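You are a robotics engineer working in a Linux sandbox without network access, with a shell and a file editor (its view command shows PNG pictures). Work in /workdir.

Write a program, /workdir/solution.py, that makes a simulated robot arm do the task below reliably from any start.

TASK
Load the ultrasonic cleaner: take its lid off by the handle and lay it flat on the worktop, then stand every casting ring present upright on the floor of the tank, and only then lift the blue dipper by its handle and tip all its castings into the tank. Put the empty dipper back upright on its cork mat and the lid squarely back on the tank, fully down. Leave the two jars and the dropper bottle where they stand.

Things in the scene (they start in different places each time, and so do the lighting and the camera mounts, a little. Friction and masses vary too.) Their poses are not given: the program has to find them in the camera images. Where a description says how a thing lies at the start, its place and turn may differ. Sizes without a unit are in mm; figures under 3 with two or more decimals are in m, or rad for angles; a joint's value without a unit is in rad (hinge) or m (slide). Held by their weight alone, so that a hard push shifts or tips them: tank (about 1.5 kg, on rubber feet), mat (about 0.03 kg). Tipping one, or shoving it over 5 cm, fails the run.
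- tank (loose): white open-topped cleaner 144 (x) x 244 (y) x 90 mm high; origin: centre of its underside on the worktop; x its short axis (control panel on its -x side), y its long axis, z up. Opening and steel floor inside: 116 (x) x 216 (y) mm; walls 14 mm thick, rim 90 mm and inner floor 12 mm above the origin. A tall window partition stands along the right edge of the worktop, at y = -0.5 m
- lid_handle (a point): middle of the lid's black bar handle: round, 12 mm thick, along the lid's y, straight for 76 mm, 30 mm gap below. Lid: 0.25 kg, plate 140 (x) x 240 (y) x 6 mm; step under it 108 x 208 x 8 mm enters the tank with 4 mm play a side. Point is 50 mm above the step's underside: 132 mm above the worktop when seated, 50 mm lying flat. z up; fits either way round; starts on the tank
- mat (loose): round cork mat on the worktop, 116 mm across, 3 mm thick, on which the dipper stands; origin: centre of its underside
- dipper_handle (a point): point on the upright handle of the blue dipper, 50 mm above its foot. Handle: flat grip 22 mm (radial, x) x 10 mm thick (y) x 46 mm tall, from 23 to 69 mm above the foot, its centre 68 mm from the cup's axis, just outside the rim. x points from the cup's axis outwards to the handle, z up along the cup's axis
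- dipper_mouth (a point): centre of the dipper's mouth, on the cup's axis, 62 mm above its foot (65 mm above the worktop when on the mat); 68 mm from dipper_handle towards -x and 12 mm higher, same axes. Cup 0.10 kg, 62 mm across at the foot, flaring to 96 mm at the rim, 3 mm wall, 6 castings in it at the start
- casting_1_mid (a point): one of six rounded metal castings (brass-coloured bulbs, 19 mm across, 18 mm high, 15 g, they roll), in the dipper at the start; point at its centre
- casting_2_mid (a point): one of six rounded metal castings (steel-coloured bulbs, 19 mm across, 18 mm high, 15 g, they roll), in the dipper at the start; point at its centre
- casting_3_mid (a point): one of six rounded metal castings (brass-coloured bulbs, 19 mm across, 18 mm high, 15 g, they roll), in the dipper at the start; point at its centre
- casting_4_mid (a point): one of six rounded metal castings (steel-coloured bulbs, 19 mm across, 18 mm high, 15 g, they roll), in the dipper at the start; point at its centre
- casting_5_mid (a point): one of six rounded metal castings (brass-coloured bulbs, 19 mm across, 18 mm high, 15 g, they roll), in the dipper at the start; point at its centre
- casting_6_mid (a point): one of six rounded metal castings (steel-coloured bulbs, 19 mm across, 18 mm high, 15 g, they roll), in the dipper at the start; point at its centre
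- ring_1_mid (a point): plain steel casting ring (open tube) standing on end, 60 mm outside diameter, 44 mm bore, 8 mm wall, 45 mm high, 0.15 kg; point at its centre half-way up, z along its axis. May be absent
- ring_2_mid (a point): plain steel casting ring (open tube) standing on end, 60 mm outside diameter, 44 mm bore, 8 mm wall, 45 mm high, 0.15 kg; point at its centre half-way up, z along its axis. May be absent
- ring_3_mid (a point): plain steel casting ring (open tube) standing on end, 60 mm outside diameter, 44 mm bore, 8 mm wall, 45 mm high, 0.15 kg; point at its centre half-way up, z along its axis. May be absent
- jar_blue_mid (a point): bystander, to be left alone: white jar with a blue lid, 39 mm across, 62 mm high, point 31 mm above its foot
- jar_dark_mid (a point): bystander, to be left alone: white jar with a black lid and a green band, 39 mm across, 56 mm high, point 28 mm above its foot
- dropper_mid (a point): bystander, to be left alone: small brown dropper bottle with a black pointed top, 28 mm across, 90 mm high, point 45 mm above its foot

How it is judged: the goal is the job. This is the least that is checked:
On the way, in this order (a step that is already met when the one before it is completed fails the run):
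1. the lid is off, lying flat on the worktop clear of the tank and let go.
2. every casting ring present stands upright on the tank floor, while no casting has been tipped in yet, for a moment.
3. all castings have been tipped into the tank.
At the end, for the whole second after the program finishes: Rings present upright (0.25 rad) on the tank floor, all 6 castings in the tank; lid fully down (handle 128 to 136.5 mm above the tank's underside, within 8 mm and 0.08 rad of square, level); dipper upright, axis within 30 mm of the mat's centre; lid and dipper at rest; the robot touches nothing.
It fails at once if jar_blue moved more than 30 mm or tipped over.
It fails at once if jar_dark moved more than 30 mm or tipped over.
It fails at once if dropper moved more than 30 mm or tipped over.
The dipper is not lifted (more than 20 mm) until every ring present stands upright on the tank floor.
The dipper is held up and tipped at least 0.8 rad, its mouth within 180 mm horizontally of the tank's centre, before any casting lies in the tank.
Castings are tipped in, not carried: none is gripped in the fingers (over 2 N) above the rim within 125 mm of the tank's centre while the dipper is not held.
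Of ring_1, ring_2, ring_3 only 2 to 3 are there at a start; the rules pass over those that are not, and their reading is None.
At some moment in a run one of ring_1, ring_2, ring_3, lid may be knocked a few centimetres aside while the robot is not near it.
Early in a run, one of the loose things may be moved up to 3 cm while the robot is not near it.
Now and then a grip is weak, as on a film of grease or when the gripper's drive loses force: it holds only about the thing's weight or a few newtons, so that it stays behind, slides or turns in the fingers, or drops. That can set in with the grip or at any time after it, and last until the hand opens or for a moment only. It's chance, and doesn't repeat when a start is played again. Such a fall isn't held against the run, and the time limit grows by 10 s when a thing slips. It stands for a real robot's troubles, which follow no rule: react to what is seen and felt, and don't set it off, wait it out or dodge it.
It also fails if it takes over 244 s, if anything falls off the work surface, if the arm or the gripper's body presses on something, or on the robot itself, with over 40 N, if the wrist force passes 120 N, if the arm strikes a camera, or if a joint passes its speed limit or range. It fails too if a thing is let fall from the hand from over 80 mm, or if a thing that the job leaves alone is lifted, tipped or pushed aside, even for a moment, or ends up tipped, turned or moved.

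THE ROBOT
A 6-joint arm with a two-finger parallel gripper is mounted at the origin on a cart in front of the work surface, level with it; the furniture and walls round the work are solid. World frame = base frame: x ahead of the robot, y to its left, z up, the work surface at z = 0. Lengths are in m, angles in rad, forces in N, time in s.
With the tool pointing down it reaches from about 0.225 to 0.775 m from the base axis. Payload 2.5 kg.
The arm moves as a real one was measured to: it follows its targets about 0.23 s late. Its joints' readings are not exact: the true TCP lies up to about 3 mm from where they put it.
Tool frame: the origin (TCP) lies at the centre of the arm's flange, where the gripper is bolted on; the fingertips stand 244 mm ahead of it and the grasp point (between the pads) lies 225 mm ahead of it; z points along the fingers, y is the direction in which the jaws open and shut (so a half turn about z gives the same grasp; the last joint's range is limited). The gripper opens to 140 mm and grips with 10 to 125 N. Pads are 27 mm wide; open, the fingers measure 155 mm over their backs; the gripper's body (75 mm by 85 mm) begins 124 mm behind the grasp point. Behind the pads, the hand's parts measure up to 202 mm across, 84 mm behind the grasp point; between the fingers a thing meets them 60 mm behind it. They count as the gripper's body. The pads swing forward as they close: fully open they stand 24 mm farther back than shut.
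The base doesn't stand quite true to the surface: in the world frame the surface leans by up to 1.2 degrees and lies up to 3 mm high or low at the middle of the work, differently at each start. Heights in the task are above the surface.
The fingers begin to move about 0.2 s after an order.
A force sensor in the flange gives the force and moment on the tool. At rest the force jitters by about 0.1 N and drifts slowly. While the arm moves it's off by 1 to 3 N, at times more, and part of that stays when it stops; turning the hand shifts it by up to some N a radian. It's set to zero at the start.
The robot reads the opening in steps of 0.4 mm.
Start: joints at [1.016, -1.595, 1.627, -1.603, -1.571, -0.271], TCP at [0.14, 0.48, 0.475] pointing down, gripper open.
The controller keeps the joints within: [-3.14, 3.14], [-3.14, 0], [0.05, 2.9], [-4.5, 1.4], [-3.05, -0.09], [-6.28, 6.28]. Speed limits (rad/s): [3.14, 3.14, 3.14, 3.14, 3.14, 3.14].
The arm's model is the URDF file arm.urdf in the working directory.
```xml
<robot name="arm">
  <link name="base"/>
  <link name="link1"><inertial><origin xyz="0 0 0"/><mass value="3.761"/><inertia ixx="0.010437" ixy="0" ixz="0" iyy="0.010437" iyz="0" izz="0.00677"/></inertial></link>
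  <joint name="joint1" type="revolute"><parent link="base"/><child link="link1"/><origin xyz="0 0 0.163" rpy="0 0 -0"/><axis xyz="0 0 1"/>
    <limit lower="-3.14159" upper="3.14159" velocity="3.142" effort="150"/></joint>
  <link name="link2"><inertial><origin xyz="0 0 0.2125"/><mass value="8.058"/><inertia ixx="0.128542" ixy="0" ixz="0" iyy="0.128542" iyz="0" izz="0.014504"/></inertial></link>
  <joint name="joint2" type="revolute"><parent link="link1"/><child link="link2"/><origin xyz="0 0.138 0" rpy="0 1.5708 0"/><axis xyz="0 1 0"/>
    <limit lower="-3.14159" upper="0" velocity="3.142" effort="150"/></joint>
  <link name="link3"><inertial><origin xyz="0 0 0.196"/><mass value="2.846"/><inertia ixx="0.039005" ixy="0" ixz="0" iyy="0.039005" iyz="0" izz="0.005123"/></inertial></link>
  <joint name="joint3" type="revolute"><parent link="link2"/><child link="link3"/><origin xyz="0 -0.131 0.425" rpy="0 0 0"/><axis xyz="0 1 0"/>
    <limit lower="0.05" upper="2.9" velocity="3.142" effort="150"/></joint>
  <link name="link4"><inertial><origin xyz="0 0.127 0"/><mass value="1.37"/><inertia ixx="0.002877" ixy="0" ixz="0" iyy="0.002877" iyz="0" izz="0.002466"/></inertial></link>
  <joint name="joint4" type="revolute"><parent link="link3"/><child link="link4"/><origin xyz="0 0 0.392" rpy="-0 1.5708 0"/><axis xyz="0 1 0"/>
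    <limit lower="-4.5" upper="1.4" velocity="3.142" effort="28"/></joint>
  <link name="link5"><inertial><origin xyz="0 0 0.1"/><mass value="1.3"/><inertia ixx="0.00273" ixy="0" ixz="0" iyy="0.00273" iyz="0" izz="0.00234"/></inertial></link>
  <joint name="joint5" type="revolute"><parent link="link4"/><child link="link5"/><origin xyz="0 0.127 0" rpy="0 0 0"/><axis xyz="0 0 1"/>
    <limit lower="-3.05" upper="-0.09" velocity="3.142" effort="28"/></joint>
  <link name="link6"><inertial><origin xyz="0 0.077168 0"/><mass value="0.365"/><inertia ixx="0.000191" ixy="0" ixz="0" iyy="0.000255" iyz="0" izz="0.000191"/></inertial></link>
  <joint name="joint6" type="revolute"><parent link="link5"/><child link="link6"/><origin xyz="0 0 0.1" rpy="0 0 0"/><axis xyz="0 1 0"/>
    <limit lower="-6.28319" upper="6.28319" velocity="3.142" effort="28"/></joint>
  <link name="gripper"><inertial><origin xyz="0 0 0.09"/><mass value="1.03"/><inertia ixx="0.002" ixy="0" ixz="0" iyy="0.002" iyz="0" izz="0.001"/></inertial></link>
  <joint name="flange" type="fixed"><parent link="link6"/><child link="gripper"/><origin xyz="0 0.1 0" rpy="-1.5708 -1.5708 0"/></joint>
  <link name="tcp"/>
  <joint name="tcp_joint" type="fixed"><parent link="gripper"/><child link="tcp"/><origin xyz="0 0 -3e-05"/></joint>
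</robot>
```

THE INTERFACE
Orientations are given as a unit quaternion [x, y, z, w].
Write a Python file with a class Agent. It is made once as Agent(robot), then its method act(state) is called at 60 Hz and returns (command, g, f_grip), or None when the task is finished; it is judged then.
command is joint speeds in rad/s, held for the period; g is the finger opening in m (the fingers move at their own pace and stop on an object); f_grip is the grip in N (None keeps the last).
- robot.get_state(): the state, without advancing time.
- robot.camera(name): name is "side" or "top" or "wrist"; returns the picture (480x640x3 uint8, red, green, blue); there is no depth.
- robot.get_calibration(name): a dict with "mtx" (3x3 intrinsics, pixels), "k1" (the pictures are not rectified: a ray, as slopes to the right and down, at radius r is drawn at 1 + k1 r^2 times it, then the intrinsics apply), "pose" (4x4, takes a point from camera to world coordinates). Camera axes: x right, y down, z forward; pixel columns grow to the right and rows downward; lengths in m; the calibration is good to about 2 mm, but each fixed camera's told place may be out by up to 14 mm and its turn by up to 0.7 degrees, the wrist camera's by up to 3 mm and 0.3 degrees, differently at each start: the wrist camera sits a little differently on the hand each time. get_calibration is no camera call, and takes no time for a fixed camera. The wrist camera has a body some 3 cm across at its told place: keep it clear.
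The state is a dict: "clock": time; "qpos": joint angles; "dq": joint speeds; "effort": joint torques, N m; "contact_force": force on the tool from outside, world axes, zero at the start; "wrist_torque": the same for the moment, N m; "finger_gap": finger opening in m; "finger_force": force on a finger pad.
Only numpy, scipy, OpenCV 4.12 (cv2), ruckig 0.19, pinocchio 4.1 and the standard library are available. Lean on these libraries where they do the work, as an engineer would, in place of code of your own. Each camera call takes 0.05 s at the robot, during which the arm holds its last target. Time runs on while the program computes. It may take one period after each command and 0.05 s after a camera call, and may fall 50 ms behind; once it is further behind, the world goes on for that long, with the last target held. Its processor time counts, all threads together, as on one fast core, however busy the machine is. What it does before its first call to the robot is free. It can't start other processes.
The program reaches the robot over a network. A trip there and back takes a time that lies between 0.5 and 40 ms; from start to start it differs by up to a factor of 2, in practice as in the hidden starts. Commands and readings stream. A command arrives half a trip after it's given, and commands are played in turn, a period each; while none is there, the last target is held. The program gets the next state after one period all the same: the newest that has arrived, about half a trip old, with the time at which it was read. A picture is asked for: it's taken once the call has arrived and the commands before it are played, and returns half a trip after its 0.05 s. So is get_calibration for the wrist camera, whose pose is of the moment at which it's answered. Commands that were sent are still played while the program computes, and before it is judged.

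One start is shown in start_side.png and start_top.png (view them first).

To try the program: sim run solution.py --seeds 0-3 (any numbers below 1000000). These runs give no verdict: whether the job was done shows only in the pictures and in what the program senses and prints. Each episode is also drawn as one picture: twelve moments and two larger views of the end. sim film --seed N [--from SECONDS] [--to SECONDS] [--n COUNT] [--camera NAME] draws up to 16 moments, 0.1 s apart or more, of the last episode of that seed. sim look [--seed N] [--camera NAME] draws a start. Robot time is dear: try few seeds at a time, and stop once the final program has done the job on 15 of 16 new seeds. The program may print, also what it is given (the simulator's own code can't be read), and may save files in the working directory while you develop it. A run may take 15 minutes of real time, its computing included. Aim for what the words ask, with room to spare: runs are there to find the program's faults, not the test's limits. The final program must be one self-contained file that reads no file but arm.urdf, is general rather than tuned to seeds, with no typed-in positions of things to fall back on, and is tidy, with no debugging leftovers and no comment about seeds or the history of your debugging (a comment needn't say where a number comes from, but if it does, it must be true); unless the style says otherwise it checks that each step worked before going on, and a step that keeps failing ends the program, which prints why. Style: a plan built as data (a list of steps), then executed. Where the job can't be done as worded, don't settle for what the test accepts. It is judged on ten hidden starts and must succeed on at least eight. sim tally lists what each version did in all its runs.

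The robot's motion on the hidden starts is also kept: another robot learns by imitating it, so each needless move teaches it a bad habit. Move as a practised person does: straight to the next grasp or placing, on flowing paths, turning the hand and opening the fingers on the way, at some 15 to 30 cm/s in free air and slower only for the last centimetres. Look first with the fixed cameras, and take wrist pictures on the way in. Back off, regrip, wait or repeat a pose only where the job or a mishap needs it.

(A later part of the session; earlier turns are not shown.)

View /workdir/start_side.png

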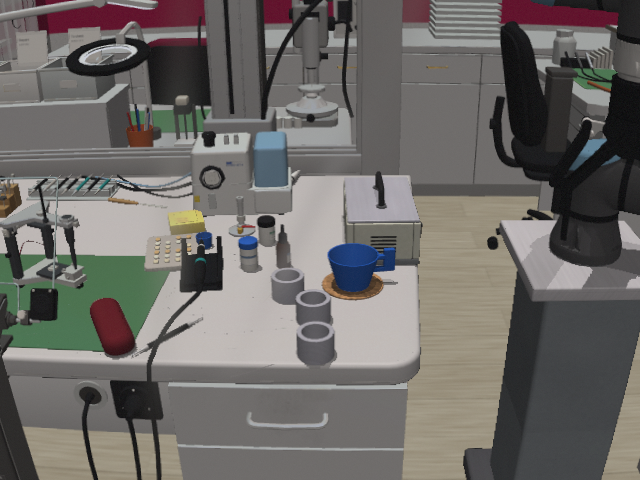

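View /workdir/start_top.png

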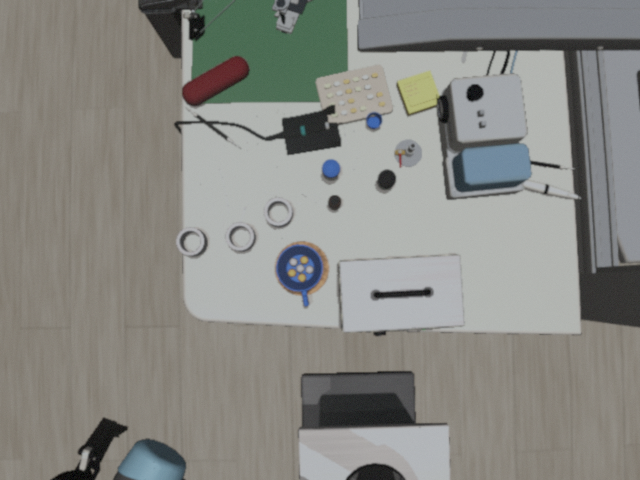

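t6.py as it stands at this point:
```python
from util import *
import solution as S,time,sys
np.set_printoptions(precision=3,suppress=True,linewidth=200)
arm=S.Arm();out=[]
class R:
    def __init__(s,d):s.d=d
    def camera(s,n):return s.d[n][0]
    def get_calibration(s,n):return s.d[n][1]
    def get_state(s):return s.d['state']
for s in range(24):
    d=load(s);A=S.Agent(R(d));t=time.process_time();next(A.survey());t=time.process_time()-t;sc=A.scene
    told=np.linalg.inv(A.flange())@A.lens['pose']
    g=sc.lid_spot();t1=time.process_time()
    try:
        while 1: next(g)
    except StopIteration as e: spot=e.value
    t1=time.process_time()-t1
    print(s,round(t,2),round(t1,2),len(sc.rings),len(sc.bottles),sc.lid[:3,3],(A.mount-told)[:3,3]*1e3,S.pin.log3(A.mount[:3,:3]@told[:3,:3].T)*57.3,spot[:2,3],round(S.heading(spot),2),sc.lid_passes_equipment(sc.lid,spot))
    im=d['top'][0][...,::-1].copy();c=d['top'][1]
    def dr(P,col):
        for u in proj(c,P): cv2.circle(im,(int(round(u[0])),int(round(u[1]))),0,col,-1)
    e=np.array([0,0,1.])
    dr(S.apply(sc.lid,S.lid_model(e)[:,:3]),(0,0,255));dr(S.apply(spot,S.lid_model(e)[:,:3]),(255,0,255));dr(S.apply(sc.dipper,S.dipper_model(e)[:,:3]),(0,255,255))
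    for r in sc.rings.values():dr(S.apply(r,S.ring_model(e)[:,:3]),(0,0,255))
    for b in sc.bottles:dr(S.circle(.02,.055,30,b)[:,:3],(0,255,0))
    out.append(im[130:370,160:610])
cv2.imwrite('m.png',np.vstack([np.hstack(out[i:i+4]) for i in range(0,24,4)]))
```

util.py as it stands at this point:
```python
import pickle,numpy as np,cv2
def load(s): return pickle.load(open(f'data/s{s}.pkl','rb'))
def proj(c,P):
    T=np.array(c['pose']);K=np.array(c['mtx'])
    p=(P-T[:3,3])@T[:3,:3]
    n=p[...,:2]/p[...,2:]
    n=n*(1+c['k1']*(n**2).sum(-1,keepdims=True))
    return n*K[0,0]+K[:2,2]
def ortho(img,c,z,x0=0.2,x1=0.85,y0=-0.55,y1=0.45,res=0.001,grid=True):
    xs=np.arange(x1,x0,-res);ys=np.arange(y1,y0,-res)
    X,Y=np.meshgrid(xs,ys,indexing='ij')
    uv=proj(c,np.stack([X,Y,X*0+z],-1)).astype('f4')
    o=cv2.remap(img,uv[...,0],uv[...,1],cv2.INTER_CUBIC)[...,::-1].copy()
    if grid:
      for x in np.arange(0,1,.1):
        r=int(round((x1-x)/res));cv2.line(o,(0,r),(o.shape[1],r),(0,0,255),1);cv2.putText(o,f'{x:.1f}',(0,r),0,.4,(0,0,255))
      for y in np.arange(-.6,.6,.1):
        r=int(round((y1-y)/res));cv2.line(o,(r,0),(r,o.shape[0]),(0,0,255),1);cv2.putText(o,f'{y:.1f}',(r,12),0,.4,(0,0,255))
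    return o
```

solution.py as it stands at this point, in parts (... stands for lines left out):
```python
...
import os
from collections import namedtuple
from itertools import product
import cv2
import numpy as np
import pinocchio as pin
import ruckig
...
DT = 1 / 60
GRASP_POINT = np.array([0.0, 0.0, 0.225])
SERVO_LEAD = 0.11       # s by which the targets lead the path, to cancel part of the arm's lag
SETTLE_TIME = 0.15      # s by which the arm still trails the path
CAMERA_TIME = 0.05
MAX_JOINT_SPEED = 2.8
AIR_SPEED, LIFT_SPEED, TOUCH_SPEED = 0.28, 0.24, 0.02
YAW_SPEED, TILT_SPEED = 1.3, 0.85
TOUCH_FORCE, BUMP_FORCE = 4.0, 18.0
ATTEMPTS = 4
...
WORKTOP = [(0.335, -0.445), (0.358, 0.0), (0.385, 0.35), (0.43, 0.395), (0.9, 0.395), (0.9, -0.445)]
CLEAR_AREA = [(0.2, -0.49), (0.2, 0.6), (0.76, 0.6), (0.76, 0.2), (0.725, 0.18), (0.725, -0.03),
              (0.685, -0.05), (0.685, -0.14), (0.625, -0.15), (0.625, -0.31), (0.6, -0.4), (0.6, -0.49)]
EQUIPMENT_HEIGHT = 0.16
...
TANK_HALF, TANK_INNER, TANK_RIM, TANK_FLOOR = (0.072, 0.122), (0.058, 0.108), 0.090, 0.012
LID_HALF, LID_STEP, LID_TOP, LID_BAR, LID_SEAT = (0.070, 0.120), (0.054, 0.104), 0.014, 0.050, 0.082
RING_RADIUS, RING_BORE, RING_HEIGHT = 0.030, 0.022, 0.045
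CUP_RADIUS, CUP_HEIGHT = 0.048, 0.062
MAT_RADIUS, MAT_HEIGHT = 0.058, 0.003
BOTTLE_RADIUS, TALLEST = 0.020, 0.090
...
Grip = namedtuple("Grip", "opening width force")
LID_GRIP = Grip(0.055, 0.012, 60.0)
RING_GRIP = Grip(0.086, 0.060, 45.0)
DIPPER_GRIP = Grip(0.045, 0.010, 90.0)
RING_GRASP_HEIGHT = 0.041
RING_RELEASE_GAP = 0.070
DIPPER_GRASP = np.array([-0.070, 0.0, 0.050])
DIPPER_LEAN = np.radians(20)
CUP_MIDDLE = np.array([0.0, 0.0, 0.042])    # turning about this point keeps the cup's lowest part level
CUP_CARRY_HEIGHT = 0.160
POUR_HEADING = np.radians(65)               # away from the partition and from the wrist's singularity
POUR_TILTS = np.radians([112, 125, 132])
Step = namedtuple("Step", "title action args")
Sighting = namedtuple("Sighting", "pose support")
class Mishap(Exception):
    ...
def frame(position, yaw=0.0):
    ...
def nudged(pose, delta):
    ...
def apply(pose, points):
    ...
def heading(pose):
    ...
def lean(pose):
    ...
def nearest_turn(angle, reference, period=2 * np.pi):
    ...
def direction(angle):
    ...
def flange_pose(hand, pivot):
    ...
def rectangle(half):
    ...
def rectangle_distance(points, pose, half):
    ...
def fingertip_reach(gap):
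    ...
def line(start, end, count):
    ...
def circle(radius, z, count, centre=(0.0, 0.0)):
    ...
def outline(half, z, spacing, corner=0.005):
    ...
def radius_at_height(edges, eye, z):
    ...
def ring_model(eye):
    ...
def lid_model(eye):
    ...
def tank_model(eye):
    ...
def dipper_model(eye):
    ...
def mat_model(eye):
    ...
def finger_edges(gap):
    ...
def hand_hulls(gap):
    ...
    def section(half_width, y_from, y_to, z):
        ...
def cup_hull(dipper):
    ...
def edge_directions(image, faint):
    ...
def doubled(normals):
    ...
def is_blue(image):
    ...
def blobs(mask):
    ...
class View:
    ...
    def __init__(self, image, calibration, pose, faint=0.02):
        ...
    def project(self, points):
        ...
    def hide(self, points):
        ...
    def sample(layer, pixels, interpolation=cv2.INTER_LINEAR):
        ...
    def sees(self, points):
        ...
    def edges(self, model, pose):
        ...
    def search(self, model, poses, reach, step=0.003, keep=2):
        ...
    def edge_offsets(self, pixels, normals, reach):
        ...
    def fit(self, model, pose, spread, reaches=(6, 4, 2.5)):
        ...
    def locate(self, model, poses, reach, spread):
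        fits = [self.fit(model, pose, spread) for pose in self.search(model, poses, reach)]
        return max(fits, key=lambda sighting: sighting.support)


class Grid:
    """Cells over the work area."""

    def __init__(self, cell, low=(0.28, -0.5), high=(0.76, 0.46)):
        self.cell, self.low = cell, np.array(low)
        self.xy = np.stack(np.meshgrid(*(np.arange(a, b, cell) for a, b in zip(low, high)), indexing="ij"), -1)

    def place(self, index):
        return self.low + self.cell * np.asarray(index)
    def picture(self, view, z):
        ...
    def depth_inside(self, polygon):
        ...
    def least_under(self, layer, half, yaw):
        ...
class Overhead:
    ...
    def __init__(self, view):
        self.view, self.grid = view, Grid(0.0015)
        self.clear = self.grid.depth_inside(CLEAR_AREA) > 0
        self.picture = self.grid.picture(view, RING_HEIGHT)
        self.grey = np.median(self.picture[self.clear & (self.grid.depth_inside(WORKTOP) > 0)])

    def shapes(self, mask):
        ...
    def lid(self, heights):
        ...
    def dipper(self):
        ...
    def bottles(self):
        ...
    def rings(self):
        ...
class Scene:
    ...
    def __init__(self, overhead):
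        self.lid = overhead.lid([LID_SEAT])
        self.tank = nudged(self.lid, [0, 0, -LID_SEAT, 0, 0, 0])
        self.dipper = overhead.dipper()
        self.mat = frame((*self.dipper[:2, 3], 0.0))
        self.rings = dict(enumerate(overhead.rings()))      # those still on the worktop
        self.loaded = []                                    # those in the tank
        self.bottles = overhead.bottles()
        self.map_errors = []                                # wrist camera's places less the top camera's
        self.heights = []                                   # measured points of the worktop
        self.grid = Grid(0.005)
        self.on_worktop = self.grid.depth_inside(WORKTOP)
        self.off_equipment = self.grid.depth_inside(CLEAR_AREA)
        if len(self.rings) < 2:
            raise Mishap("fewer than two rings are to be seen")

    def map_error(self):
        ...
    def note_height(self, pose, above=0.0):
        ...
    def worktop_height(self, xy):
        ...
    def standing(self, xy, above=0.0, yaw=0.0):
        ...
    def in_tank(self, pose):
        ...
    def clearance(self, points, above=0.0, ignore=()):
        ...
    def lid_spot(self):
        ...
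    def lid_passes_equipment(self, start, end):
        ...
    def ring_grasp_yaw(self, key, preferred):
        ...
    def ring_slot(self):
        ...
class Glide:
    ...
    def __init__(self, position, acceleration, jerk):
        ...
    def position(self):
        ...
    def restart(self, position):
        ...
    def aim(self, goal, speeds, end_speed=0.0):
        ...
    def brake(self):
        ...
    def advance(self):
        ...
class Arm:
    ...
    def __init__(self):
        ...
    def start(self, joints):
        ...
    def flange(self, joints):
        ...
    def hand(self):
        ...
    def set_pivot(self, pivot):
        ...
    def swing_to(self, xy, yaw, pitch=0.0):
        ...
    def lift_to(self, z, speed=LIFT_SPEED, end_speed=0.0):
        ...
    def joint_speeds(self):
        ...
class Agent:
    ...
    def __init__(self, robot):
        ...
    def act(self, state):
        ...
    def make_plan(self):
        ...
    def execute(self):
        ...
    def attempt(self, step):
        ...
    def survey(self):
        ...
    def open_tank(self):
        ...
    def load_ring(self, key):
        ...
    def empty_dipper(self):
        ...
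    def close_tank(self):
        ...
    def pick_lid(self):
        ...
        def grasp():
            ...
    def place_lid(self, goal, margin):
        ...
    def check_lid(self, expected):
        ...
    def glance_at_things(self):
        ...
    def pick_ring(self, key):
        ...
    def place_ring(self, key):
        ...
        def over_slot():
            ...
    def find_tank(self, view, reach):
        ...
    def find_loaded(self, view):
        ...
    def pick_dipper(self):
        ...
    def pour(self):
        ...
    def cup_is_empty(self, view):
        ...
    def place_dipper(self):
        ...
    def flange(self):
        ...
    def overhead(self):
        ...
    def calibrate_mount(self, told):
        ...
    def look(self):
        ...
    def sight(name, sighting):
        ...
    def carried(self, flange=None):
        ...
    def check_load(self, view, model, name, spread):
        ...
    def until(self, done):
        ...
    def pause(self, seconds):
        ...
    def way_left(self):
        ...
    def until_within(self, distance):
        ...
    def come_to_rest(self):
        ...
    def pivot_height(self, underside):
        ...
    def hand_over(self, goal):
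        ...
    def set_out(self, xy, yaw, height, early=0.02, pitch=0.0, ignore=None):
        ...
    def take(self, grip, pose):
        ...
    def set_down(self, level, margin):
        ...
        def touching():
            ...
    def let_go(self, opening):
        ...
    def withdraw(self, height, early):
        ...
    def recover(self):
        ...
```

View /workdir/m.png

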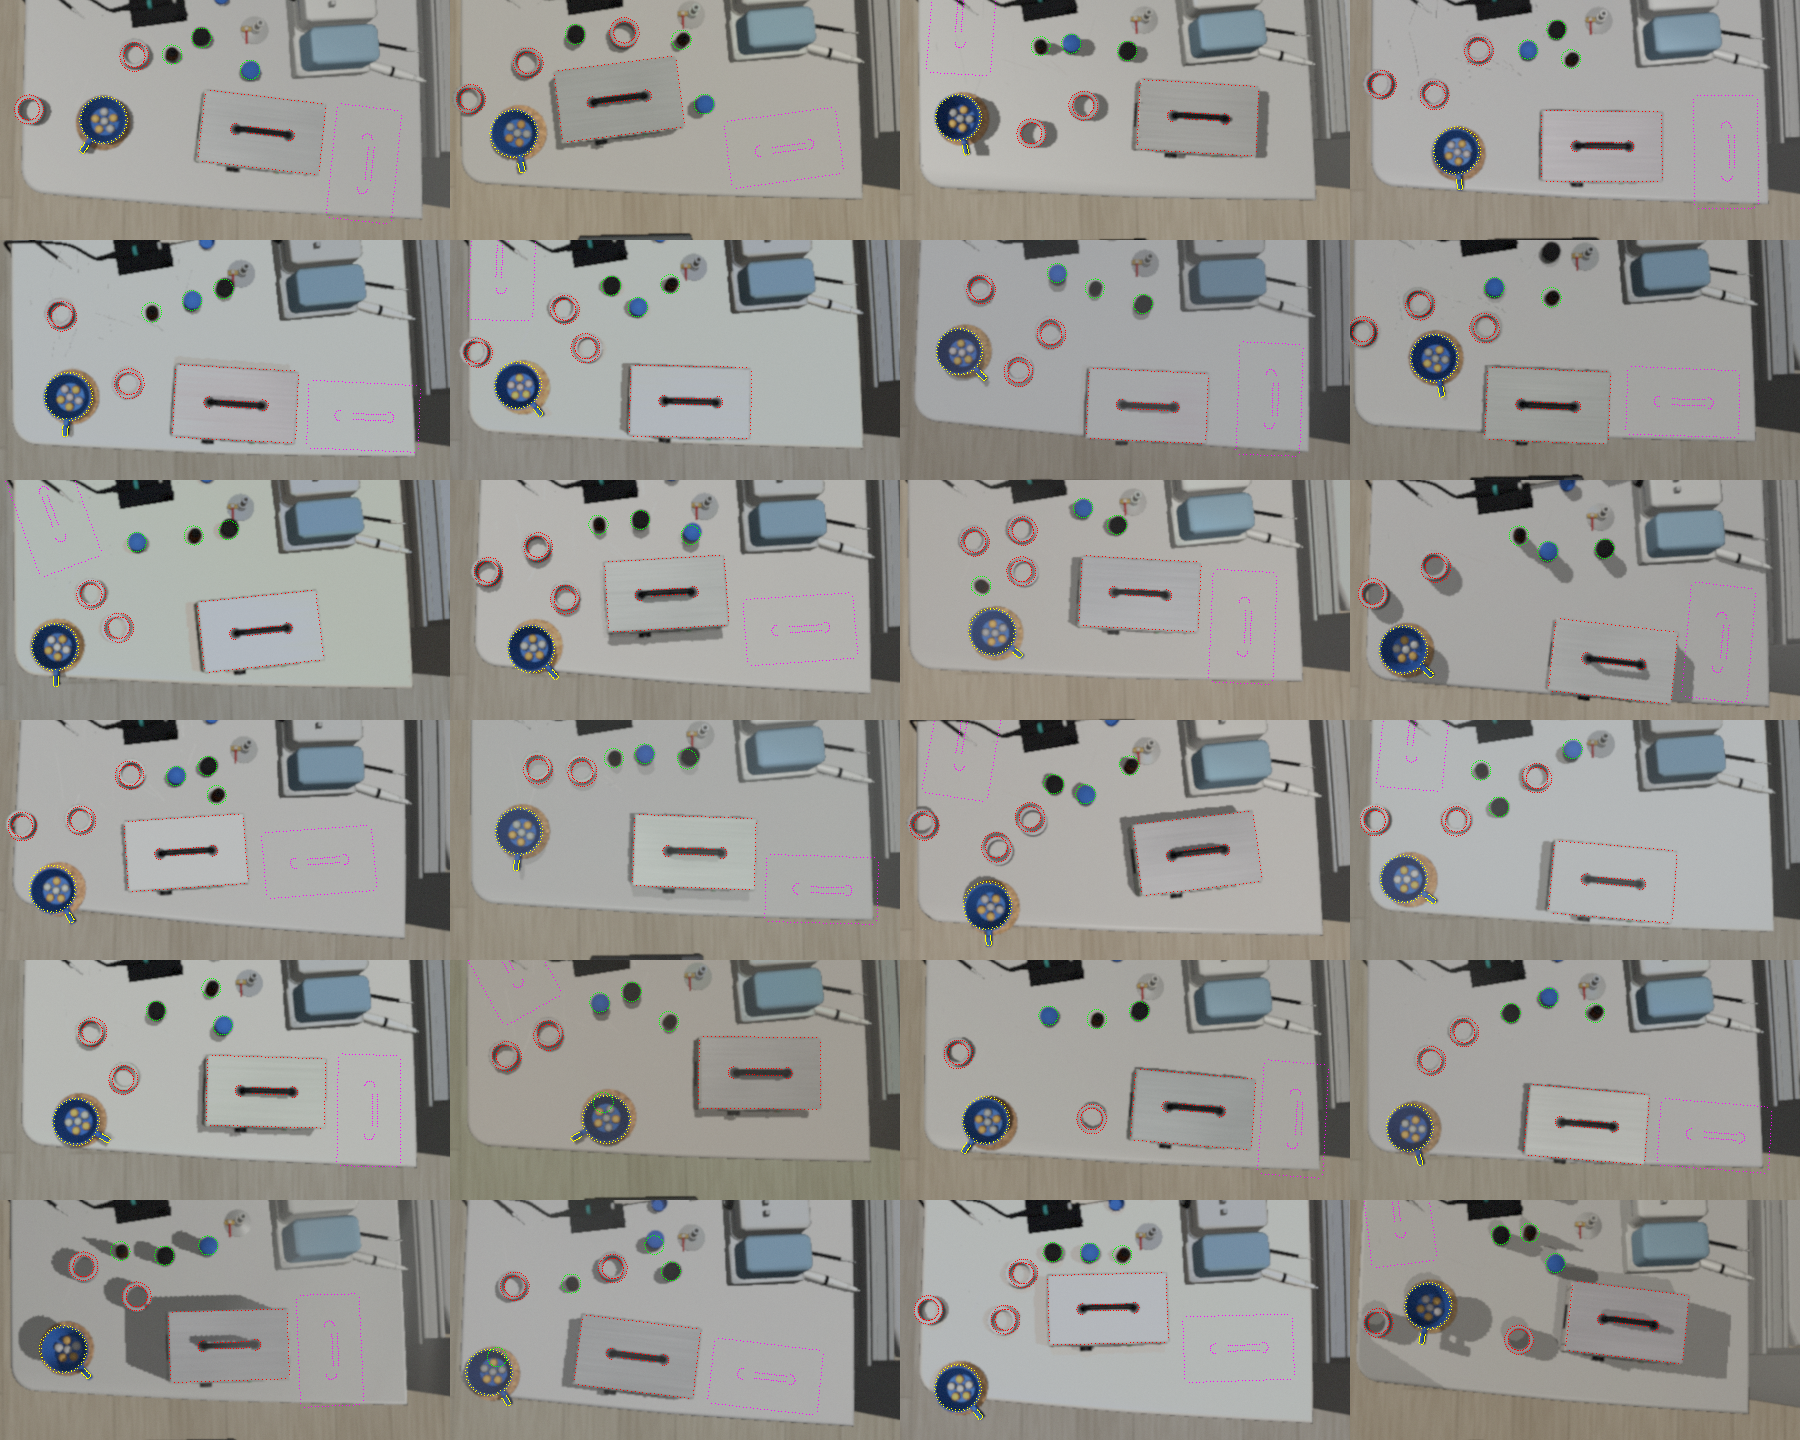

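```bash
cd /workdir; python - <<'E'
s=open('solution.py').read()
s=s.replace("high=(0.76, 0.46)","high=(0.79, 0.46)")
s=s.replace("self.clear = self.grid.depth_inside(CLEAR_AREA) > 0","self.clear = self.grid.depth_inside(CLEAR_AREA) > -0.02")
s=s.replace("self.bottles = overhead.bottles()","self.bottles = [centre for centre in overhead.bottles()\n                        if np.linalg.norm(centre - self.dipper[:2, 3]) > MAT_RADIUS]")
open('solution.py','w').write(s)
E
OMP_NUM_THREADS=1 python t6.py | cut -c1-20,95-
cat > t7.py <<'E'
from util import *
import solution as S,time,sys
np.set_printoptions(precision=4,suppress=True,linewidth=200)
class R:
    def __init__(s,d):s.d=d
    def camera(s,n):return s.d[n][0]
    def get_calibration(s,n):return s.d[n][1]
    def get_state(s):return s.d['state']
out=[]
for s,h in ((1,'a6af4f'),(20,'e2c22e'),(8,'640a8f')):
    d=load(s);A=S.Agent(R(d));next(A.survey());sc=A.scene
    L,P=pickle.load(open(f'data/p2_{h}.pkl','rb'))
    for n,t0,im,st in P[1:8]:
      before=[l[0] for l in L if l[0]['clock']<=t0+1e-6][-1]
      A.state=before;A.robot.d=dict(d,wrist=(im,None),state=st)
      v=A.look();o=im[...,::-1].copy();o[v.usable==0]//=2;o[v.usable==0,2]+=50
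      for name,m,p in [('lid',S.lid_model,sc.lid),('dip',S.dipper_model,sc.dipper)]+[(f'r{k}',S.ring_model,r) for k,r in sc.rings.items()]:
        if v.sees(S.apply(p,m(np.array([0,0,1.]))[:,:3])).mean()<.5: continue
        t=time.process_time()
        g=[S.nudged(p,[0,0,0,0,0,a]) for a in (np.linspace(-.24,.24,9) if name[0]!='r' else [0])]
        f=v.locate(m,g,.048,[.01,.01,.006,.015,.015,.1] if name=='lid' else [.01,.01,.004,.002,.002,.1]);t=time.process_time()-t
        print(s,n,name,f.pose[:3,3],round(S.heading(f.pose),3),f.pose[:2,2],round(f.support,2),round(t,3),'v',np.abs(st['dq']).max().round(2))
        for u in v.project(S.apply(f.pose,v.edges(m,f.pose)[0])): cv2.circle(o,(int(round(u[0])),int(round(u[1]))),1,(0,255,0),-1)
      if n in('lid','ring','dip'):out.append(o)
cv2.imwrite('m2.png',np.vstack([np.hstack(out[i:i+3]) for i in range(0,9,3)]))
E
OMP_NUM_THREADS=1 python t7.py | sort -s -k1,1n -k3,3
```

View /workdir/m.png

View /workdir/m2.png

```text
0 0.88 0.06 2 3 [ 0..32] -1.69 True
1 0.7 0.06 3 3 [0.530.11 False
2 0.8 0.05 2 3 [ 0.5.39 ] -1.66 True
3 0.72 0.06 3 3 [ 0.7 ] -1.59 False
4 0.7 0.06 2 3 [ 0.4.33 ] -0.09 False
5 0.84 0.06 3 3 [ 0.0.3  ] -1.62 False
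6 0.75 0.06 3 3 [ 0.7 ] -1.59 False
7 0.79 0.06 3 3 [ 0.9 ] -0.05 False
8 0.72 0.06 2 3 [ 0.] -1.5 False
9 0.7 0.06 3 3 [0.54 0.07 False
10 0.69 0.06 3 3 [ 00.31] -1.66 True
11 0.84 0.06 2 3 [ 00.34] -1.68 False
12 0.59 0.06 3 3 [0.245] 0.09 False
13 0.66 0.06 2 3 [ 00.33] -0.06 False
14 0.84 0.06 3 3 [ 0] -1.48 False
15 0.74 0.06 3 3 [ 03] -1.66 False
16 0.95 0.06 2 3 [ 036 ] -1.61 False
17 0.68 0.06 2 3 [ 0-0.395] -1.61 False
18 0.86 0.06 2 3 [ 0375] -1.67 False
19 0.83 0.06 2 4 [ 0325] -0.1 False
20 0.78 0.06 2 3 [ 0-1.56 False
21 0.81 0.06 2 3 [0.245] -0.1 False
22 0.86 0.06 3 3 [ 0-0.29 ] 0.03 True
23 0.81 0.06 2 3 [ 0385] -1.68 False
1 mov dip [0.4908 0.2782 0.0005] 0.209 [0.0005 0.0001] 0.91 0.067 v 1.08
1 mov dip [0.4908 0.2756 0.    ] 0.217 [ 0. -0.] 0.93 0.064 v 0.93
1 dip dip [0.4887 0.2787 0.0008] 0.215 [0.0001 0.    ] 0.92 0.068 v 0.01
1 arr lid [0.5503 0.0693 0.0805] 0.118 [0.0139 0.0043] 0.8 0.075 v 0.22
1 lid lid [0.5502 0.0674 0.0818] 0.116 [0.0161 0.0113] 0.91 0.077 v 0.0
1 mov lid [0.5503 0.0674 0.082 ] 0.117 [0.0123 0.0084] 0.93 0.073 v 0.37
1 ring lid [0.5517 0.0667 0.0832] 0.117 [0.0015 0.0032] 0.95 0.074 v 0.0
1 mov r0 [ 0.6375  0.2547 -0.0047] 0.0 [0.0001 0.0002] 0.83 0.036 v 0.93
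1 arr r0 [ 0.6331  0.256  -0.0052] -0.0 [ 0.0004 -0.0001] 0.84 0.047 v 0.22
1 lid r0 [ 0.6327  0.2559 -0.0045] -0.0 [ 0.0004 -0.    ] 0.82 0.037 v 0.0
1 mov r0 [ 0.6326  0.2558 -0.0045] -0.0 [ 0.0005 -0.0001] 0.83 0.036 v 0.37
1 dip r0 [ 0.6355  0.2573 -0.0042] -0.0 [0.0003 0.    ] 0.84 0.036 v 0.01
1 mov r1 [ 0.5607  0.3797 -0.0019] -0.0 [ 0.0002 -0.    ] 0.86 0.035 v 1.08
1 mov r1 [ 0.5612  0.3765 -0.0036] -0.0 [ 0.0001 -0.0001] 0.81 0.036 v 0.93
1 dip r1 [ 0.5594  0.3793 -0.0032] -0.0 [0.0001 0.    ] 0.83 0.038 v 0.01
1 arr r2 [ 0.6912  0.0531 -0.0048] 0.0 [0.0001 0.0002] 0.84 0.042 v 0.22
1 lid r2 [ 0.6909  0.0531 -0.0045] 0.0 [0.0002 0.0002] 0.84 0.036 v 0.0
1 mov r2 [ 0.6904  0.0531 -0.0037] 0.0 [0.0001 0.0002] 0.84 0.035 v 0.37
1 ring r2 [ 0.6898  0.0524 -0.0044] 0.0 [0.0004 0.0003] 0.84 0.036 v 0.0
1 dip r2 [ 0.6912  0.0556 -0.0017] -0.0 [ 0. -0.] 0.66 0.035 v 0.01
8 mov dip [0.446  0.3052 0.0004] 0.025 [-0.0001  0.    ] 0.84 0.067 v 0.89
8 mov dip [ 0.4447  0.3047 -0.0007] 0.033 [-0.0001 -0.    ] 0.91 0.064 v 1.03
8 ring dip [ 0.4416  0.3049 -0.0005] 0.043 [-0. -0.] 0.84 0.067 v 0.0
8 dip dip [0.443  0.306  0.0008] 0.04 [0.0001 0.    ] 0.91 0.066 v 0.01
8 arr lid [ 0.4642 -0.11    0.0834] 0.079 [0.0072 0.0033] 0.86 0.071 v 0.16
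8 lid lid [ 0.464  -0.1104  0.0837] 0.079 [0.0064 0.0029] 0.93 0.07 v 0.0
8 mov lid [ 0.4643 -0.1091  0.082 ] 0.077 [0.0014 0.0069] 0.86 0.072 v 0.31
8 mov r0 [ 0.5566  0.2328 -0.0033] -0.0 [-0.0003  0.0002] 0.74 0.036 v 1.03
8 ring r0 [ 0.5537  0.233  -0.0034] 0.0 [0.0002 0.0004] 0.84 0.035 v 0.0
8 dip r0 [ 0.5549  0.2337 -0.0031] 0.0 [-0.      0.0003] 0.82 0.036 v 0.01
8 mov r1 [ 0.4829  0.1815 -0.0013] -0.0 [-0.0001  0.0002] 0.75 0.035 v 0.89
8 mov r1 [ 0.4817  0.1809 -0.0023] 0.0 [-0.0002  0.0002] 0.69 0.036 v 1.03
8 ring r1 [ 0.4786  0.1809 -0.0019] 0.0 [0.0001 0.0003] 0.86 0.036 v 0.0
8 dip r1 [ 0.4799  0.1818 -0.0019] 0.0 [-0.0002  0.0004] 0.8 0.036 v 0.01
20 mov dip [0.4676 0.2785 0.0005] 0.679 [-0.0001  0.0001] 0.88 0.067 v 0.93
20 mov dip [ 0.4675  0.2768 -0.0011] 0.685 [-0.      0.0001] 0.84 0.066 v 1.01
20 ring dip [ 0.4654  0.276  -0.0037] 0.717 [-0.0002  0.    ] 0.82 0.066 v 0.0
20 dip dip [ 0.4673  0.2768 -0.0022] 0.71 [0.     0.0002] 0.89 0.066 v 0.01
20 arr lid [ 0.4684 -0.0553  0.0817] 0.017 [0.0002 0.0074] 0.88 0.074 v 0.18
20 lid lid [ 0.4683 -0.0553  0.0816] 0.016 [-0.0014  0.0116] 0.87 0.074 v 0.0
20 mov lid [ 0.4686 -0.0551  0.0806] 0.017 [-0.0041  0.0092] 0.9 0.071 v 0.37
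20 ring r0 [ 0.6378  0.2398 -0.0041] 0.0 [-0.0004 -0.    ] 0.78 0.035 v 0.0
20 dip r0 [ 0.6394  0.241  -0.0033] 0.0 [-0.0004 -0.    ] 0.8 0.035 v 0.01
20 mov r1 [0.5743 0.1301 0.0002] 0.0 [-0.0003  0.0002] 0.74 0.036 v 1.01
20 arr r1 [ 0.5724  0.1287 -0.0025] -0.0 [-0.0003  0.    ] 0.77 0.036 v 0.18
20 lid r1 [ 0.5535  0.1194 -0.0028] -0.0 [-0.0002  0.0003] 0.73 0.036 v 0.0
20 mov r1 [ 0.5538  0.1196 -0.0043] -0.0 [-0.0002  0.0003] 0.77 0.036 v 0.37
20 ring r1 [ 0.5544  0.1184 -0.003 ] 0.0 [-0.0001  0.0004] 0.82 0.035 v 0.0
20 dip r1 [ 0.556   0.1197 -0.0017] 0.0 [-0.0003  0.0002] 0.72 0.035 v 0.01
```

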